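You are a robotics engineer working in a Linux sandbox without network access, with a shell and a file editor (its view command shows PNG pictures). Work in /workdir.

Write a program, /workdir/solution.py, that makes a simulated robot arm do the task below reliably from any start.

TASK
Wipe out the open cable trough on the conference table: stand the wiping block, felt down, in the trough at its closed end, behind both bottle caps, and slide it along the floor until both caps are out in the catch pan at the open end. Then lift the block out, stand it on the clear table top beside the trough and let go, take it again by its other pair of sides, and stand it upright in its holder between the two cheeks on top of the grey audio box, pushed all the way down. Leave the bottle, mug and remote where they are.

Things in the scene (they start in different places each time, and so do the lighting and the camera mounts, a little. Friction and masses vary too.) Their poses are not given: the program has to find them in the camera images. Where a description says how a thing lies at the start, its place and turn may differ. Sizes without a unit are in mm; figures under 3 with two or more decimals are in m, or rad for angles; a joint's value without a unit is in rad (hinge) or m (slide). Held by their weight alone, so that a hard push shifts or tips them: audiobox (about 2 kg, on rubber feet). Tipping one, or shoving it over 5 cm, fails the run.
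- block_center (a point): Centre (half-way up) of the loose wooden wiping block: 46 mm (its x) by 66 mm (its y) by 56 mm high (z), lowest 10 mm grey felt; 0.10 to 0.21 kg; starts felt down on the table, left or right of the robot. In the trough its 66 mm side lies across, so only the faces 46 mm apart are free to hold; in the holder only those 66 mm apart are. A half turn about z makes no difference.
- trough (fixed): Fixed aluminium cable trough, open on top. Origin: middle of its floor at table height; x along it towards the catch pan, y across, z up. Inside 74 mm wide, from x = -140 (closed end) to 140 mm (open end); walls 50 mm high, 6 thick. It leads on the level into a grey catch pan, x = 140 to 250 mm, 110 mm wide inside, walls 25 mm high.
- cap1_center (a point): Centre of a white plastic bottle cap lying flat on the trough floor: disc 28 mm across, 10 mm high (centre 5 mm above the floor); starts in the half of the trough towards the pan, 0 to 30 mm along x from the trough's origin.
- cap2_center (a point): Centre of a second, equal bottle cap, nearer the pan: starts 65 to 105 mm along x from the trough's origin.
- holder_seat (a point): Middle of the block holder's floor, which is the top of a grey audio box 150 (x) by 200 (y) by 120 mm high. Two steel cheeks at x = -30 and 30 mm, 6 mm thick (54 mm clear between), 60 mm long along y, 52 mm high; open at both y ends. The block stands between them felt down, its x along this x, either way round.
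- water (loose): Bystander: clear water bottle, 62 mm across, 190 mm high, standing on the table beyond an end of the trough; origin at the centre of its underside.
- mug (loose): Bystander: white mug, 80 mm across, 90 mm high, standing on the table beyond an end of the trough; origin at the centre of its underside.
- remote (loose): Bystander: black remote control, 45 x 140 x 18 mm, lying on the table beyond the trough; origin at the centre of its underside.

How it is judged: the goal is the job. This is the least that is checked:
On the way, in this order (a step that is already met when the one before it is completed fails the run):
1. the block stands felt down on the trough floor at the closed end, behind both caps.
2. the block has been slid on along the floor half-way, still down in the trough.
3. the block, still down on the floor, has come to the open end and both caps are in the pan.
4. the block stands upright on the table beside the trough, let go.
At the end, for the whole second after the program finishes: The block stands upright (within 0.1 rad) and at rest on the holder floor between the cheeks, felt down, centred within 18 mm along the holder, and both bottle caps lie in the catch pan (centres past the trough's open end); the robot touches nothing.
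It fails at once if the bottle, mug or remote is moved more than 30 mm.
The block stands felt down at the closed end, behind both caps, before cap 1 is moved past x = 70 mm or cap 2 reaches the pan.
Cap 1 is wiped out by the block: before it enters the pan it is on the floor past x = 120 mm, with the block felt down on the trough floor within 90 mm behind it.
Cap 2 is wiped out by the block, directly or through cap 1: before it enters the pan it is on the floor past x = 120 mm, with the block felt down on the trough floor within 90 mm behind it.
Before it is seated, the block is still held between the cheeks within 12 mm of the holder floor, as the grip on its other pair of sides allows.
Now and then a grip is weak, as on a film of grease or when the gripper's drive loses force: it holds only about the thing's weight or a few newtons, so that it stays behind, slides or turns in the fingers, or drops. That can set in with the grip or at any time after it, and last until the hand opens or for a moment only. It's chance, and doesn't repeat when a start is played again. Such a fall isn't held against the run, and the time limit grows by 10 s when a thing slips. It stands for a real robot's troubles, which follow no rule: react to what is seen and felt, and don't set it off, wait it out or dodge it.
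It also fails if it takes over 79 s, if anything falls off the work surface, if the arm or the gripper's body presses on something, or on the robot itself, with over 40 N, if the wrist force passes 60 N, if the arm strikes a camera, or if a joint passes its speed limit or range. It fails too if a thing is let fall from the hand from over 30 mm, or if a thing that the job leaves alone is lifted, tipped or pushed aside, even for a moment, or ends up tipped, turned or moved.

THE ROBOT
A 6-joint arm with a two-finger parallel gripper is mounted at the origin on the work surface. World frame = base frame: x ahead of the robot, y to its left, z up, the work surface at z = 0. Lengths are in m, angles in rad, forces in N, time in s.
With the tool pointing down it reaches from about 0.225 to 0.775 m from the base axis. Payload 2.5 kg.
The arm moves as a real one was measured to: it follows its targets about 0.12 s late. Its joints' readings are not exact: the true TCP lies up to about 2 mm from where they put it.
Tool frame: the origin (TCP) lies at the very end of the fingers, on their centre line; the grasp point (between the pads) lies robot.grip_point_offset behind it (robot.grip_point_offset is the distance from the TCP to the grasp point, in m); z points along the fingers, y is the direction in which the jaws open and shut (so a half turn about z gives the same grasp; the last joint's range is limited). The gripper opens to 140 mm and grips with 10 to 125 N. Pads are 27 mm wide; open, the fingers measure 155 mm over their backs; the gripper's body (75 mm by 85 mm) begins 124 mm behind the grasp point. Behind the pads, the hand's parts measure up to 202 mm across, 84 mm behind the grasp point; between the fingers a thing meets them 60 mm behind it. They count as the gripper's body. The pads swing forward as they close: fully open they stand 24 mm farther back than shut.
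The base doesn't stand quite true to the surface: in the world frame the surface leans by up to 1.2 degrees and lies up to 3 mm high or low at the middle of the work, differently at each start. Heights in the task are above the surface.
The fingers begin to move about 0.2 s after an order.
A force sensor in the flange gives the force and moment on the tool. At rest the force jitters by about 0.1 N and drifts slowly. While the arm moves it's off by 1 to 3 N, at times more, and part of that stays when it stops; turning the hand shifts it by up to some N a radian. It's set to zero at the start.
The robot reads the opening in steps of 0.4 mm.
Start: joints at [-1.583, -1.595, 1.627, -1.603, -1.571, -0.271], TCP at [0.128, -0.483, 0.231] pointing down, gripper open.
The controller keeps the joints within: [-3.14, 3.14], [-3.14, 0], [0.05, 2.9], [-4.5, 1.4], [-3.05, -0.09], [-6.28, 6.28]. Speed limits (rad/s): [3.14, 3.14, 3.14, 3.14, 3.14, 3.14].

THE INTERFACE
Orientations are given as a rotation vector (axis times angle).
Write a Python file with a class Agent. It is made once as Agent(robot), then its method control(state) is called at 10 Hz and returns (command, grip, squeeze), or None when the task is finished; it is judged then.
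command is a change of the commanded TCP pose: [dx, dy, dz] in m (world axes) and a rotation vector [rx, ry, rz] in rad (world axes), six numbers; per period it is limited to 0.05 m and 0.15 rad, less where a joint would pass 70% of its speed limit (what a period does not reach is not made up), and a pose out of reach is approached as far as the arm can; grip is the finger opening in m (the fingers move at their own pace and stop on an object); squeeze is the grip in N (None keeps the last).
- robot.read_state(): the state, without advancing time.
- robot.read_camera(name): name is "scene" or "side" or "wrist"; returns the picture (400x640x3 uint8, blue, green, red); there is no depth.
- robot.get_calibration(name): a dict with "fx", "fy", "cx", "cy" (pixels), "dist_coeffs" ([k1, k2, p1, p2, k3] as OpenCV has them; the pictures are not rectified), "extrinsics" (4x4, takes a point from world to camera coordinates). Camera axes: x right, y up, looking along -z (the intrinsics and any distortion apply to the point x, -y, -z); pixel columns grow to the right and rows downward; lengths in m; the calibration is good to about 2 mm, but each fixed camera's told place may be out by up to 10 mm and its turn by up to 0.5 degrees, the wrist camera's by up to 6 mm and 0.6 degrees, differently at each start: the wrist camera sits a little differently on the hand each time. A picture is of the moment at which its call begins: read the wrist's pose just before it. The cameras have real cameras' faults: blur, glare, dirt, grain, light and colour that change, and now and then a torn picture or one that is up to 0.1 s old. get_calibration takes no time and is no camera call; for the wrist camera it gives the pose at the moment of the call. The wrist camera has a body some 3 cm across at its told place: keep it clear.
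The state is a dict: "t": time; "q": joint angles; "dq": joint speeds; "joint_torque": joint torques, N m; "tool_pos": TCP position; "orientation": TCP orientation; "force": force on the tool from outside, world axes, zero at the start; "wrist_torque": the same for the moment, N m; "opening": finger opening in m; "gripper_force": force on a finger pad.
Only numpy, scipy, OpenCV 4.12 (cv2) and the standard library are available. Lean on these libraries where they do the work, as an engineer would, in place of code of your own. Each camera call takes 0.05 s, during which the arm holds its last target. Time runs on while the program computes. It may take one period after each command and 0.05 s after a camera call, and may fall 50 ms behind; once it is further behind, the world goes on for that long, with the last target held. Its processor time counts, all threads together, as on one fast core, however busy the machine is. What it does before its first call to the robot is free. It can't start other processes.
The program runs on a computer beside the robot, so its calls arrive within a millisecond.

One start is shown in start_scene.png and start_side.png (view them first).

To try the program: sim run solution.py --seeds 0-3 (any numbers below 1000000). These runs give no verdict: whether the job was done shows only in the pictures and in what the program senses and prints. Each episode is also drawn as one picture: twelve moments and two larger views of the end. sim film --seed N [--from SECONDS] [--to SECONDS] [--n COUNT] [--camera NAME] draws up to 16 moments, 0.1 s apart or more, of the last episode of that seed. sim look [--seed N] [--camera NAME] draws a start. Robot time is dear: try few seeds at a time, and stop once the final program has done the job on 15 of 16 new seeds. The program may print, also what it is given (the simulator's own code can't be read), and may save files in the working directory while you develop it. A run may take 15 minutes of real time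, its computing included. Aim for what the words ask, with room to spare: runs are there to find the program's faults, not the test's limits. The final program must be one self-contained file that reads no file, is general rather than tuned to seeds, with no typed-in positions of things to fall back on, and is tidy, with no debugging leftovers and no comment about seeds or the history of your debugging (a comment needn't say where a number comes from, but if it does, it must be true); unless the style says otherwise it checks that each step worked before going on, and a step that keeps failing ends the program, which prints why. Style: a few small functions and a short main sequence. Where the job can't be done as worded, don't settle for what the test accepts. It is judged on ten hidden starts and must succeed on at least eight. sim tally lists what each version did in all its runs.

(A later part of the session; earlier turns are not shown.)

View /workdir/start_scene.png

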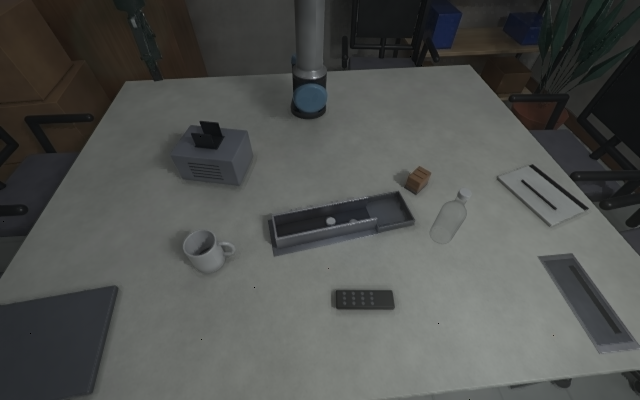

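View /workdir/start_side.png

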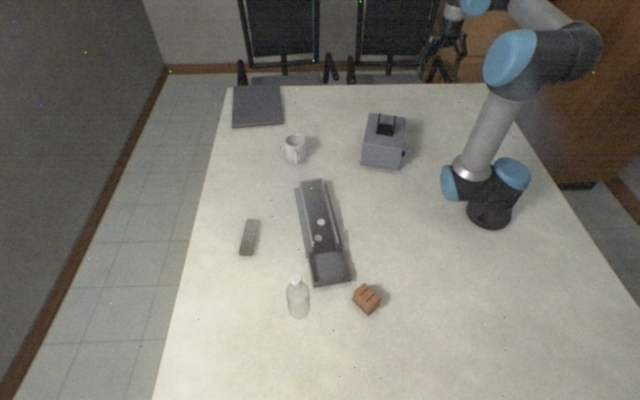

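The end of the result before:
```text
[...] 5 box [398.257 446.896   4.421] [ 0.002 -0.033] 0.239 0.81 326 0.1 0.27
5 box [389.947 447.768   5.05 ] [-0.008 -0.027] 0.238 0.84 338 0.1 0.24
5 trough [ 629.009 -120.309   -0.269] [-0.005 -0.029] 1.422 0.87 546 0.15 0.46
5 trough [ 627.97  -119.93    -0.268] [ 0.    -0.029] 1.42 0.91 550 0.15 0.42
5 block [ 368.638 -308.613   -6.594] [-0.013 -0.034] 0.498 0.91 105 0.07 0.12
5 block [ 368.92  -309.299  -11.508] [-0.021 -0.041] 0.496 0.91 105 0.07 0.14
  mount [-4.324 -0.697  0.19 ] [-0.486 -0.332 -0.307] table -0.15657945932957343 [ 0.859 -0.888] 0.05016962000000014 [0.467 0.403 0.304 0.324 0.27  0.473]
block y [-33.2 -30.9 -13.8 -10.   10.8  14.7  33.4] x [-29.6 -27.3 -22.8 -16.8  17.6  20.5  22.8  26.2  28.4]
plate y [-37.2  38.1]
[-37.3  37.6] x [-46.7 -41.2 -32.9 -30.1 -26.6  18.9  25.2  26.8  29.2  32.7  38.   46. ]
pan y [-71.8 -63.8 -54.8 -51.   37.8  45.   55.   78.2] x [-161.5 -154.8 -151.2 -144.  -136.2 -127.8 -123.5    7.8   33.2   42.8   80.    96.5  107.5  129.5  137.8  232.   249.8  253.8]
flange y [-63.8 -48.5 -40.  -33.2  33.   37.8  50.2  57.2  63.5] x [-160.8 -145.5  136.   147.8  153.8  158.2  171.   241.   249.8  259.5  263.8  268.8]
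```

```bash
cd /workdir; cat > solution.py <<'E'
"""Wipe two bottle caps out of a cable trough with a block, then regrip the block and seat it in its holder.

The fixed cameras find things roughly. Shape models fitted to the edges in wrist pictures then give their
poses, the table's lean and the wrist camera's mounting error. Contacts are made under force control.
Poses are 4x4 matrices. Anything that moves the arm is a generator of control commands.
"""
import cv2
import numpy as np
from numpy.linalg import inv, norm
from scipy.optimize import least_squares

cv2.setNumThreads(1)

# Shapes, as cuboids (x0, x1, y0, y1, z0, z1) in each thing's own frame, with the origin under it.
# The pan's wall thickness, the flange, the plate and the grooves were measured in wrist pictures.
TROUGH = np.array([[-146, 140, 37, 43, 0, 50], [-146, 140, -43, -37, 0, 50], [-146, -140, -37, 37, 0, 50],
                   [140, 254, 55, 59, 0, 25], [140, 254, -59, -55, 0, 25], [250, 254, -55, 55, 0, 25],
                   [-160.5, 140, -63.5, 63.5, 0, 0.5]]) / 1e3
HOLDER = np.array([[-75, 75, -100, 100, 0, 120], [27, 33, -30, 30, 120, 172], [-33, -27, -30, 30, 120, 172],
                   [-33, 33, -37.5, 37.5, 120, 120]]) / 1e3
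BLOCK = np.array([[-23, 23, -33, 33, 10, 56], [-17, 17, 10, 14, 56, 56], [-17, 17, -14, -10, 56, 56]]) / 1e3
BLOCK_WIDTHS, BLOCK_HEIGHT = (0.046, 0.066), 0.056
WALL_HEIGHT, SEAT_HEIGHT, CHEEK_HEIGHT = 0.05, 0.12, 0.052
OPEN_END, CAP_RADIUS = 0.14, 0.014

WIPE_FROM, WIPE_TO = -0.101, 0.132  # block centre along the trough; a finger has to fit behind the block
TIP_HEIGHT = 0.02                   # fingertips above the felt, so that they clear the caps
CLEARANCE = 0.014                   # under a carried block
SQUEEZE, TOUCH, WIPE_PRESS = 60, 6, 6
PERIOD, TRIES = 0.1, 4


class Failed(Exception):
    """A step did not work, but may be tried again."""


class GiveUp(Exception):
    """The job cannot go on."""


# ---------------------------------------------------------------- geometry

def pose(pos=(0, 0, 0), turn=(0, 0, 0)):
    T = np.eye(4)
    T[:3, :3], T[:3, 3] = cv2.Rodrigues(np.array(turn, float))[0], pos
    return T


def at(x=0, y=0, z=0, yaw=0):
    return pose((x, y, z), (0, 0, yaw))


def apply(T, points):
    return np.asarray(points) @ T[:3, :3].T + T[:3, 3]


def turn_of(T):
    return cv2.Rodrigues(T[:3, :3].copy())[0].ravel()


def yaw_of(T):
    return np.arctan2(T[1, 0], T[0, 0])


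def forward(T):
    """T or its half turn about z, whichever has its x axis pointing ahead of the robot."""
    return T if T[0, 0] >= 0 else T @ at(yaw=np.pi)


def hand_over(T, height, jaws_along="y"):
    """Tool pose pointing down at the origin of T, with the jaws along one of its axes."""
    return forward(T @ at(z=height, yaw=np.pi / 2 * (jaws_along == "x"))) @ pose(turn=(np.pi, 0, 0))


# ---------------------------------------------------------------- vision

class View:
    """A median of three pictures, which removes torn ones, and its calibration."""

    def __init__(self, robot, camera, mount=np.eye(4)):
        self.cal = robot.get_calibration(camera)
        self.extrinsic = mount @ np.diag([1., -1, -1, 1]) @ self.cal["extrinsics"]
        a, b, c = (robot.read_camera(camera) for _ in range(3))
        median = np.maximum(np.minimum(a, b), np.minimum(np.maximum(a, b), c))
        self.image = cv2.GaussianBlur(median.astype(np.float32), (0, 0), 0.7) + 10

    def pixels(self, T, points):
        """Pixels of points given in frame T."""
        p = apply(self.extrinsic @ T, points)
        k1, k2, p1, p2, k3 = self.cal["dist_coeffs"]
        x, y = p[..., 0] / p[..., 2], p[..., 1] / p[..., 2]
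        r = x * x + y * y
        radial = 1 + r * (k1 + r * (k2 + r * k3))
        u = x * radial + 2 * p1 * x * y + p2 * (r + 2 * x * x)
        v = y * radial + 2 * p2 * x * y + p1 * (r + 2 * y * y)
        return np.stack([u * self.cal["fx"] + self.cal["cx"], v * self.cal["fy"] + self.cal["cy"]], -1)

    def sample(self, uv):
        return cv2.remap(self.image, uv.astype(np.float32), None, cv2.INTER_LINEAR, borderMode=cv2.BORDER_REPLICATE)

    def plan(self, T, cells, z):
        """Log colours on a grid of cells at height z in frame T."""
        return np.log(self.sample(self.pixels(T, cells + [0, 0, z])))


def grid(half_x, half_y, cell):
    x, y = np.meshgrid(np.arange(-half_x, half_x, cell), np.arange(-half_y, half_y, cell))
    return np.dstack([x, y, 0 * x])


def edge_field(plan):
    """Edge direction as a doubled-angle vector whose length saturates at 1 for any clear edge."""
    gx, gy = (cv2.Sobel(plan.mean(2), -1, *order, scale=1 / 8) for order in ((1, 0), (0, 1)))
    field = np.dstack([gx * gx - gy * gy, 2 * gx * gy]) / (gx * gx + gy * gy + 0.03 ** 2)[..., None]
    return cv2.GaussianBlur(field, (0, 0), 1)


def outline_score(field, outlines):
    """How well closed outlines (in cells) lie along the field's edges, for every shift."""
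    origin = -np.minimum(outlines.min((0, 1)), 0).round().astype(int)
    corners = outlines + origin
    width, height = np.maximum(corners.max((0, 1)), origin).astype(int) + 2
    kernel = np.zeros((height, width, 2), np.float32)
    for a, b in zip(corners.reshape(-1, 2), np.roll(corners, 1, 1).reshape(-1, 2)):
        angle = 2 * np.arctan2(*(b - a)[::-1])
        cv2.line(kernel, a.round().astype(int), b.round().astype(int), (-np.cos(angle), -np.sin(angle)))
    return sum(cv2.filter2D(f, -1, k, anchor=origin, borderType=cv2.BORDER_CONSTANT)
               for f, k in zip(cv2.split(field), cv2.split(kernel)))


def search(views, shape, T, half, cell, degrees):
    """The level pose within +-half of T at which the top outlines of a shape best match the views."""
    cells = grid(*half, cell)
    fields = {z: sum(edge_field(v.plan(T, cells, z)) for v in views) for z in set(shape[:, 5])}
    best = (-np.inf,)
    for yaw in np.radians(degrees):
        outlines = shape[:, [[0, 2], [1, 2], [1, 3], [0, 3]]] @ at(yaw=yaw)[:2, :2].T / cell
        score = sum(outline_score(field, outlines[shape[:, 5] == z]) for z, field in fields.items())
        best = max(best, (score.max(), *cells.reshape(-1, 3)[score.argmax()], yaw))
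    return T @ at(*best[1:])


def find_wood(views, T, half, cell=0.004):
    """The place within +-half of T that is most wood-coloured in all views, or None."""
    cells = grid(*half, cell)
    redness = [v.plan(T, cells, 0.8 * BLOCK_HEIGHT) @ [-0.5, -0.5, 1] for v in views]
    score = cv2.GaussianBlur(np.min([r - np.median(r) for r in redness], 0), (0, 0), 0.012 / cell)
    return T @ pose(cells.reshape(-1, 3)[score.argmax()]) if score.max() > 0.1 else None


def find_caps(view, trough, cell=0.001):
    """Positions along the trough of the (at most two) bright discs in it and in the pan."""
    cells = grid(0.21, 0.06, cell) + [0.055, 0, 0]
    disc = np.float32(norm(grid(0.018, 0.018, cell), axis=2) < CAP_RADIUS)
    score = cv2.matchTemplate(view.plan(trough, cells, 0.01).mean(2), disc, cv2.TM_CCOEFF_NORMED)
    caps = []
    while len(caps) < 2 and score.max() > 0.6:
        column, row = cv2.minMaxLoc(score)[3]
        caps.append(cells[row, column + len(disc) // 2, 0])
        cv2.circle(score, (column, row), int(1.5 * CAP_RADIUS / cell), 0, -1)
    return caps


def visible_edges(shape, eye, step=0.004):
    """Points along the edges of a shape that can be seen from `eye`, and the edges' directions."""
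    points, along = [], []
    for cuboid in shape.reshape(-1, 3, 2):
        for axis, (low, high) in enumerate(cuboid):
            ticks = [np.unique(ends) for ends in cuboid]
            ticks[axis] = np.arange(low + step, high - 0.7 * step, step)
            points.append(np.stack(np.meshgrid(*ticks), -1).reshape(-1, 3))
            along.append(np.tile(np.eye(3)[axis], (len(points[-1]), 1)))
    points, along = np.vstack(points), np.vstack(along)
    solids = shape[shape[:, 5] > shape[:, 4]].reshape(-1, 1, 3, 2) + [2e-4, -2e-4]
    crossings = (solids - points[..., None]) / (eye - points)[..., None]
    hidden = (np.maximum(crossings.min(3).max(2), 0) < crossings.max(3).min(2)).any(0)
    keep = ~hidden & (points[:, 2] > 0)
    return points[keep], along[keep]


class Edges:
    """The edge points of a shape at pose T, matched to picture edges within `reach` pixels."""

    def __init__(self, view, shape, T, reach):
        points, along = visible_edges(shape, inv(view.extrinsic @ T)[:3, 3])
        uv = view.pixels(T, points)
        tangent = view.pixels(T, points + 1e-4 * along) - uv
        tangent /= norm(tangent, axis=1, keepdims=True)
        normal = tangent[:, ::-1] * [1, -1]
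        steps = np.arange(-reach - 1, reach + 1.01, 0.25)
        lines = uv[:, None] + steps[:, None] * normal[:, None]
        profile = sum(view.sample(lines + side * tangent[:, None]) for side in (-2, 0, 2))
        slope, steps = norm(profile[:, 4:] - profile[:, :-4], axis=2) / profile.mean((1, 2))[:, None], steps[2:-2]
        peak = (slope >= np.roll(slope, 1, 1)) & (slope >= np.roll(slope, -1, 1)) & (abs(steps) <= reach)
        strength = slope * peak * np.exp(-(steps / reach) ** 2)
        found = strength.max(1) > 0.025
        self.view, self.count, self.points, self.normal = view, len(points), points[found], normal[found]
        self.uv = (uv + steps[strength.argmax(1), None] * normal)[found]

    def misfit(self, T):
        return ((self.view.pixels(T, self.points) - self.uv) * self.normal).sum(1)

    def agreement(self, T):
        return (abs(self.misfit(T)) < 1).sum() / self.count


def solve(misfit, spread):
    """Robust least squares on pixel misfits, for corrections whose likely sizes are `spread`."""
    def residuals(x):
        r = misfit(x * spread)
        return np.r_[r / (1 + (r / 0.8) ** 2) ** 0.35, x]
    return least_squares(residuals, np.zeros(len(spread)), method="lm", xtol=1e-3, ftol=1e-3).x * spread


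def fit(view, shape, guesses, spread, reaches=(5, 3, 2)):
    """Refine each guessed pose on one view; returns the best one's agreement, pose and matched edges."""
    fits = []
    for T in guesses:
        for reach in reaches:
            edges = Edges(view, shape, T, reach)
            d = solve(lambda d: edges.misfit(T @ pose(d[:3], d[3:])), np.array(spread))
            T = T @ pose(d[:3], d[3:])
        fits.append((edges.agreement(T), T, edges))
    return max(fits, key=lambda f: f[0])


def adjust(sightings):
    """Fit the camera mount, the table and the things on it to all (name, pose, edges) sightings at once."""
    starts = {name: at(*T[:2, 3], 0, yaw_of(T)) for name, T, _ in sightings}
    middle = np.mean([T[:3, 3] for T in starts.values()], 0)

    def unpack(d):
        table = pose(middle + [0, 0, d[6]], (d[7], d[8], 0)) @ pose(-middle)
        moves = zip(starts.items(), d[9:].reshape(-1, 3))
        return pose(d[:3], d[3:6]), table, {name: table @ T @ at(x, y, 0, yaw) for (name, T), (x, y, yaw) in moves}

    def misfit(d):
        mount, _, things = unpack(d)
        return np.concatenate([e.misfit(inv(e.view.extrinsic) @ mount @ e.view.extrinsic @ things[name])
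                               for name, _, e in sightings])

    spread = np.r_[0.002, 0.002, 0.001, [0.003] * 3, 0.002, 0.01, 0.01, [0.02, 0.02, 0.05] * len(starts)]
    return unpack(solve(misfit, spread))


# ---------------------------------------------------------------- motion

class Arm:
    def __init__(self, robot):
        self.state = robot.read_state()
        self.target, self.grip = self.pose, 0.14
        self.held_width = None

    @property
    def pose(self):
        return pose(self.state["tool_pos"], self.state["orientation"])

    def step(self, target):
        """One control period; notices a held block dropping out."""
        command = np.r_[target[:3, 3] - self.target[:3, 3], turn_of(target @ inv(self.target))]
        self.target = target
        yield command, self.grip, SQUEEZE
        if self.held_width and self.state["opening"] < self.held_width - 0.004:
            self.held_width = None
            raise Failed("the block fell out of the fingers")

    def wait(self, seconds):
        for _ in range(round(seconds / PERIOD)):
            yield from self.step(self.target)

    def path(self, goal, speed, ramp=3):
        """Poses along the straight line to a goal, a period apart, with eased ends."""
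        start, shift, turn = self.target, goal[:3, 3] - self.target[:3, 3], turn_of(goal @ inv(self.target))
        periods = int(max(norm(shift) / speed, norm(turn) / 1.3) / PERIOD) + 1
        pace = np.convolve(np.ones(periods), np.ones(ramp))
        for share in np.cumsum(pace) / pace.sum():
            T = pose(turn=share * turn) @ start
            T[:3, 3] = start[:3, 3] + share * shift
            yield T

    def move(self, *goals, speed=0.35, settle=0.3):
        for goal in goals:
            for T in self.path(goal, speed):
                yield from self.step(T)
        yield from self.wait(settle)

    def feel(self, *legs):
        """Go down (goal, speed) legs until something pushes back; returns whether something did."""
        zero = self.state["force"][2]
        for goal, speed in legs:
            for T in self.path(goal, speed, ramp=1):
                yield from self.step(T)
                if self.state["force"][2] - zero > TOUCH:
                    yield from self.step(self.pose)
                    return True
        yield from self.wait(0.2)
        return self.state["force"][2] - zero > TOUCH

    def jaws(self, opening):
        """Open or close, and wait until the fingers stop."""
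        self.grip, self.held_width = opening, None
        yield from self.wait(0.3)
        for _ in range(20):
            before = self.state["opening"]
            yield from self.wait(PERIOD)
            if abs(self.state["opening"] - before) < 0.0005:
                break


# ---------------------------------------------------------------- the job

class Agent:
    def __init__(self, robot):
        self.robot, self.arm = robot, Arm(robot)
        self.mount, self.table = np.eye(4), np.eye(4)
        self.trough = self.holder = self.spot = None
        self.block = None    # where the block was last known to be
        self.in_hand = None  # its pose in the tool frame while it is held
        self.commands = self.job()

    def control(self, state):
        self.arm.state = state
        try:
            return next(self.commands, None)
        except GiveUp as reason:
            print(f"Stopped: {reason}")
            return None

    def job(self):
        yield from self.attempt(self.survey)
        for _ in range(2):
            yield from self.attempt(self.wipe)
            yield from self.attempt(self.set_aside)
            if (yield from self.caps_in_pan()):
                break
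        else:
            raise GiveUp("the caps are not both seen in the pan after two wipes")
        yield from self.attempt(self.stow)
        print("Done: both caps are in the pan and the block is seated.")

    def attempt(self, step):
        for _ in range(TRIES):
            try:
                return (yield from step())
            except Failed as reason:
                print(f"{self.arm.state['t']:.1f} s, {step.__name__}: {reason}")
                yield from self.recover()
        raise GiveUp(f"{step.__name__} failed {TRIES} times")

    # Steps

    def survey(self):
        """Find the block roughly, and the trough, the holder and a free spot exactly."""
        views = [View(self.robot, camera) for camera in ("scene", "side")]
        work, half = at(0.5), (0.38, 0.62)
        trough = search(views, TROUGH[:-1], work, half, 0.004, range(0, 360, 5))
        holder = forward(search(views, HOLDER, work, half, 0.004, range(0, 180, 5)))
        self.block = find_wood(views, work, half)
        if self.block is None:
            raise Failed("the block is not seen")
        inward = -np.sign(trough[:2, 1] @ trough[:2, 3])
        stops = [("holder", holder, hand_over(holder, 0.24) @ at(yaw=turn)) for turn in (np.pi / 2, 0)]
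        stops += [("trough", trough, hand_over(trough @ at(x, 0.04 * inward), 0.21, "x")) for x in (-0.03, 0.1)]
        if norm(trough[:2, 3] - self.arm.target[:2, 3]) < norm(holder[:2, 3] - self.arm.target[:2, 3]):
            stops = stops[2:] + stops[:2]
        sightings = []
        for name, rough, hand in stops:
            yield from self.arm.move(hand, speed=0.45, settle=0.4)
            sightings.append(self.sight(name, rough))
        self.mount, self.table, things = adjust(sightings)
        self.trough, self.holder = things["trough"], things["holder"]
        spots = [self.trough @ at(x, 0.135 * inward) for x in np.arange(-0.08, 0.13, 0.02)]
        self.spot = max(spots, key=lambda T: min(self.gap_to_box(T), 0.15))
        self.block = self.table @ self.block

    def wipe(self):
        yield from self.pick("x")
        start = self.trough @ at(WIPE_FROM)
        if self.in_trough(self.block):
            yield from self.carry(start)
        else:
            yield from self.carry(self.spot, start)
        zero = yield from self.insert(start, WALL_HEIGHT, across=(0, 1, 0))
        yield from self.slide(zero)

    def set_aside(self):
        if self.arm.held_width:
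            yield from self.lift()
        else:
            yield from self.pick("x")
        yield from self.carry(self.spot)
        yield from self.put_down(self.spot)

    def caps_in_pan(self):
        inward = (inv(self.trough) @ self.spot)[1, 3]
        yield from self.arm.move(hand_over(self.trough @ at(0.1, inward / 2), 0.16, "x"), settle=0.4)
        caps = find_caps(self.look(), self.trough)
        return len(caps) == 2 and min(caps) > OPEN_END

    def stow(self):
        seat = self.holder @ at(z=SEAT_HEIGHT)
        yield from self.pick("y")
        yield from self.carry(seat)
        yield from self.insert(seat, CHEEK_HEIGHT, across=(1, 0, 0))
        yield from self.let_go()
        yield from self.arm.move(hand_over(seat, 0.11), settle=0.4)
        self.block = self.locate_block()
        offset = (inv(seat) @ self.block)[:3, 3]
        if (abs(offset) > [0.008, 0.012, 0.008]).any():
            raise Failed(f"the block is {np.round(offset * 1e3)} mm off its seat")

    def recover(self):
        """Get the hand empty: a block still held is stood on the free spot."""
        try:
            if self.arm.held_width:
                yield from self.carry(self.spot)
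                yield from self.put_down(self.spot)
        except Failed as reason:
            print(f"{self.arm.state['t']:.1f} s, recover: {reason}")
        if self.in_hand is not None:
            self.block = self.level(self.arm.pose @ self.in_hand)
            yield from self.let_go()

    # Seeing

    def look(self):
        return View(self.robot, "wrist", self.mount)

    def sight(self, name, rough):
        view = self.look()
        shape, half = (TROUGH, (0.29, 0.09)) if name == "trough" else (HOLDER, (0.11, 0.135))
        guess = search([view], shape, rough, half, 0.0015, range(-6, 7))
        shifts = [at(), at(x=0.005), at(x=-0.005), at(y=0.004), at(y=-0.004)]
        agreement, T, edges = fit(view, shape, [guess @ s for s in shifts], [0.005] * 3 + [0.015, 0.015, 0.05])
        if agreement < 0.5:
            raise Failed(f"the {name} is not recognised")
        return name, T, edges

    def locate_block(self):
        """The pose of the block standing near its last known place, on the table or on the box."""
        view, below = self.look(), self.level(self.block)
        fits = []
        for height in (0, SEAT_HEIGHT):
            place = find_wood([view], below @ at(z=height), (0.15, 0.15))
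            if place is not None and (height == 0 or self.gap_to_box(place) == 0):
                guess = search([view], BLOCK, place, (0.07, 0.07), 0.0015, range(0, 180, 5))
                fits.append(fit(view, BLOCK, [guess], [0.005, 0.005, 0.0005, 0.001, 0.001, 0.1]))
        if not fits:
            raise Failed("the block is not seen")
        agreement, T, _ = max(fits, key=lambda f: f[0])
        if agreement < 0.6:
            self.block = T
            raise Failed("the block is not seen standing felt down")
        return T

    def check_grip(self):
        """See how the block sits in the fingers, and take up a small shift."""
        view, hand = self.look(), self.arm.pose
        expected = hand @ self.in_hand
        agreement, T, _ = fit(view, BLOCK, [expected], [0.003] * 3 + [0.03] * 3, reaches=(8, 5, 3, 2))
        change = inv(expected) @ T
        if agreement < 0.5 or norm(turn_of(change)[:2]) > 0.07:
            raise Failed("the block has slipped in the fingers")
        self.in_hand[[0, 2], 3] = (inv(hand) @ T)[[0, 2], 3]

    def level(self, T):
        """The pose on the table under T."""
        local = inv(self.table) @ T
        return self.table @ at(*local[:2, 3], 0, yaw_of(local))

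    def gap_to_box(self, T):
        return norm(np.maximum(abs((inv(self.holder) @ T)[:2, 3]) - HOLDER[0, [1, 3]], 0))

    def in_trough(self, T):
        x, y = (inv(self.trough) @ T)[:2, 3]
        return -0.14 < x < 0.25 and abs(y) < 0.05

    # Handling

    def height(self, T):
        return (inv(self.table) @ T)[2, 3]

    def holding(self, T):
        """The tool pose that puts the held block at T, either way round."""
        return max((T @ half @ inv(self.in_hand) for half in (at(), at(yaw=np.pi))), key=lambda hand: hand[0, 0])

    def rise(self, height, speed=0.25):
        """Take the fingertips straight up to a height above the table, unless they are higher."""
        climb = height - self.height(self.arm.target)
        if climb > 0.002:
            yield from self.arm.move(pose(climb * self.table[:3, 2]) @ self.arm.target, speed=speed, settle=0)

    def pick(self, jaws_along):
        width = BLOCK_WIDTHS[jaws_along == "y"]
        self.arm.grip = width + 0.04
        far = norm(self.arm.target[:2, 3] - self.block[:2, 3]) > 0.25
        view_height = 0.24 if self.gap_to_box(self.block) < 0.05 else 0.21 if far else 0.13
        yield from self.rise(view_height)
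        yield from self.arm.move(hand_over(self.level(self.block), view_height, jaws_along), speed=0.45, settle=0.4)
        self.block = self.locate_block()
        self.arm.grip = width + (0.012 if self.in_trough(self.block) else 0.024)
        grasp = hand_over(self.block, TIP_HEIGHT, jaws_along)
        yield from self.arm.move(grasp @ at(z=-0.08), grasp @ at(z=-0.05))
        if (yield from self.arm.feel((grasp, 0.06))):
            raise Failed("the fingers met something on the way down")
        yield from self.arm.jaws(width - 0.012)
        self.in_hand = inv(grasp) @ self.block
        if abs(self.arm.state["opening"] - width) > 0.004:
            raise Failed("the fingers did not close on the block's sides")
        self.arm.held_width = width
        yield from self.lift()

    def lift(self):
        """Raise the block a little and see that it came along."""
        yield from self.arm.move(self.arm.target @ at(z=-0.012), speed=0.1)
        self.check_grip()

    def carry(self, *places):
        """Carry the block to above the last of some places, high enough to clear the trough or the cheeks."""
        near_box = any(self.gap_to_box(T) < 0.05 for T in (self.arm.target, *places))
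        height = (SEAT_HEIGHT + CHEEK_HEIGHT if near_box else WALL_HEIGHT) + CLEARANCE
        yield from self.rise(height + self.in_hand[2, 3])
        yield from self.arm.move(*(self.holding(self.level(T) @ at(z=height)) for T in places))

    def insert(self, place, wall, across):
        """Lower the block between two walls onto their floor; returns the force felt just above them."""
        for aside in np.outer([0, 0.003, -0.003], across):
            self.check_grip()
            above, inside, low, floor = (self.holding(place @ pose(aside) @ at(z=z))
                                         for z in (wall + 0.006, wall - 0.005, 0.006, -0.007))
            yield from self.arm.move(above, speed=0.1)
            zero = self.arm.state["force"]
            touched = yield from self.arm.feel((inside, 0.015), (low, 0.06), (floor, 0.01))
            if not touched:
                raise Failed("no floor is felt under the block")
            if (inv(place) @ self.arm.pose @ self.in_hand)[2, 3] < 0.007:
                return zero
            yield from self.arm.move(above, speed=0.1)
        raise Failed("the block does not go in")

    def slide(self, zero):
        """Wipe to the open end, keeping a light press on the floor and yielding to the walls."""
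        start, give = self.arm.target, np.zeros(2)
        length = WIPE_TO - (inv(self.trough) @ start @ self.in_hand)[0, 3]
        axes = self.trough[:3, :3]
        for T in self.arm.path(pose(axes[:, 0] * length) @ start, 0.06):
            drag, side, press = (self.arm.state["force"] - zero) @ axes
            if abs(drag) > 30:
                raise Failed("the block jams in the trough")
            give += np.clip([side - np.clip(side, -3, 3), press - WIPE_PRESS], -15, 15) * 1.5e-5
            give = np.clip(give, -0.005, 0.005)
            yield from self.arm.step(pose(axes[:, 1:] @ give) @ T)
        yield from self.arm.wait(0.2)

    def put_down(self, place):
        yield from self.arm.move(self.holding(place @ at(z=0.02)), speed=0.2)
        yield from self.arm.feel((self.holding(place @ at(z=0.006)), 0.04), (self.holding(place @ at(z=-0.006)), 0.012))
        self.block = self.level(self.arm.pose @ self.in_hand)
        yield from self.let_go()

    def let_go(self):
        block = self.arm.pose @ self.in_hand
        width = BLOCK_WIDTHS[bool(abs(self.in_hand[1, 1]) > 0.5)]
        self.in_hand = None
        yield from self.arm.jaws(width + (0.012 if self.in_trough(block) else 0.024))
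        yield from self.rise(self.height(block) + BLOCK_HEIGHT + 0.03)
E
cat > hooks.py <<'E'

# ======== development hooks
import pickle, os, time as _time
np.set_printoptions(precision=2, suppress=True, linewidth=160)
_L = {'views': [], 'trace': [], 'fits': []}
_id = len(os.listdir('logs')); _A = [None]
_V = View.__init__
def _vi(s, robot, cam, *a):
    _V(s, robot, cam, *a); s.i = len(_L['views'])
    _L['views'].append((cam, s.cal, s.extrinsic, (s.image - 10).clip(0,255).astype('u1'), _A[0].arm.state))
View.__init__ = _vi
_fit = fit
def fit(view, shape, guesses, *a, **k):
    r = _fit(view, shape, guesses, *a, **k); d = inv(guesses[0]) @ r[1]
    n = {len(TROUGH): 'trough', len(HOLDER): 'holder', len(BLOCK): 'block'}[len(shape)]
    _L['fits'].append((view.i, shape, r[1]))
    print(f"  {_A[0].arm.state['t']:.1f} v{view.i} {n} ag {r[0]:.2f} at", (r[1][:3, 3] * 1e3).round(1), 'd', (d[:3, 3] * 1e3).round(1), np.degrees(turn_of(d)).round(1))
    return r
_adj = adjust
def adjust(s):
    r = _adj(s); print('  mount', r[0][:3, 3] * 1e3, np.degrees(turn_of(r[0])), 'table', np.degrees(turn_of(r[1])),
      [round(float(e.agreement(inv(e.view.extrinsic) @ r[0] @ e.view.extrinsic @ r[2][n])),2) for n,_,e in s]); return r
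_caps = find_caps
def find_caps(*a):
    r = _caps(*a); print('  caps', np.array(r) * 1e3); return r
_feel = Arm.feel
def _f(s, *legs, **k):
    r = yield from _feel(s, *legs, **k); A = _A[0]
    if A.in_hand is not None: print(f"  {s.state['t']:.1f} feel {r} h {A.height(s.pose @ A.in_hand) * 1e3:.1f}")
    return r
Arm.feel = _f
_c = Agent.control
def _ctl(s, st):
    _A[0] = s
    r = _c(s, st)
    g = s.commands; names = []
    while g is not None and getattr(g, 'gi_frame', None): names.append(g.gi_code.co_name); g = g.gi_yieldfrom
    _L['trace'].append((st, s.arm.target, s.arm.grip, names))
    if r is None or st['t'] > 77 and len(_L['trace']) % 10 == 0:
        _L['trough'], _L['holder'] = s.trough, s.holder
        pickle.dump(_L, open(f'logs/{_id}.pkl', 'wb')); print('  log', _id) if r is None else 0
    return r
Agent.control = _ctl
E
mkdir -p logs; cat > dev.sh <<'E'
cat solution.py hooks.py $2 > dev.py; for s in $1; do sim run dev.py --seeds $s; done
E
sh dev.sh 0
```

```text
seed 0: ran (58.28 s, 2.18 s of it while the program computed)
  peaks (forces smoothed over 0.04 s; joint_speed as a share of its limit): {'wrist_N': 19.75, 'joint_speed': 0.56}
  printed:
      2.9 v2 holder ag 0.86 at [ 445.4 -320.3   -0.8] d [ 1.9 -0.6 -0.8] [-0.1 -0.5 -0.5]
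      5.1 v3 holder ag 0.84 at [ 440.5 -322.3   -1.4] d [ 0.4  2.6 -1.4] [ 1.  -0.5 -0.5]
      6.5 v4 trough ag 0.79 at [619.8 -81.7   2.5] d [-6.5  0.6  2.5] [ 0.1 -0.7  0.2]
      7.9 v5 trough ag 0.95 at [620.9 -80.8   2.5] d [-0.9 -0.5  2.5] [ 0.1 -1.3  0.2]
      mount [1.07 4.2  0.25] [-0.08 -0.12 -0.45] table [ 0.82 -0.29  0.  ] [0.84, 0.83, 0.74, 0.94]
      10.5 v6 block ag 0.69 at [518.6 349.5   7. ] d [-0.6 -0.1 -0.7] [0.  0.  1.3]
      16.0 v7 block ag 0.71 at [522.  350.5   6.5] d [ -3.2  -1.6 -12.5] [-3.   2.5 -0.8]
    16.6 s, wipe: the block fell out of the fingers
      18.5 v8 block ag 0.74 at [518.8 349.    7.2] d [-1.6  1.1 -0.5] [-0.   0.  -0.5]
      21.8 v9 block ag 0.69 at [519.  349.8  15.7] d [-0.2 -1.  -3.3] [-2.7 -0.4 -0. ]
      25.0 v10 block ag 0.79 at [ 606.4 -182.4   62.9] d [-0.2  1.8 -1.4] [-1.2 -0.2  0.5]
      28.5 feel True h -3.7
      33.5 v11 block ag 0.84 at [644.2  47.7  12.6] d [-0.7  1.8  1.7] [ 0.8  0.2 -0. ]
      37.5 feel True h -2.2
      caps [170. 199.]
      41.6 v13 block ag 0.82 at [494.6 -60.4   1.4] d [ 0.8  0.4 -0.4] [ 0.  -0.   0.3]
      45.0 v14 block ag 0.79 at [496.8 -59.4  13.3] d [ 1.5 -2.2  0.1] [-1.7 -1.7 -0.1]
      47.8 v15 block ag 0.73 at [ 439.  -325.8  178.9] d [-4.3 -1.2 -4.6] [-0.9  1.   0. ]
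      51.3 feel True h 117.0
    53.0 s, stow: the block is not seen
    55.0 s, stow: the block is not seen
    56.0 s, stow: the block is not seen
    56.8 s, stow: the block is not seen
    Stopped: stow failed 4 times
      log 0
seed 0 drawn, picture: /workdir/pics/film_24_0.png
1 run
```

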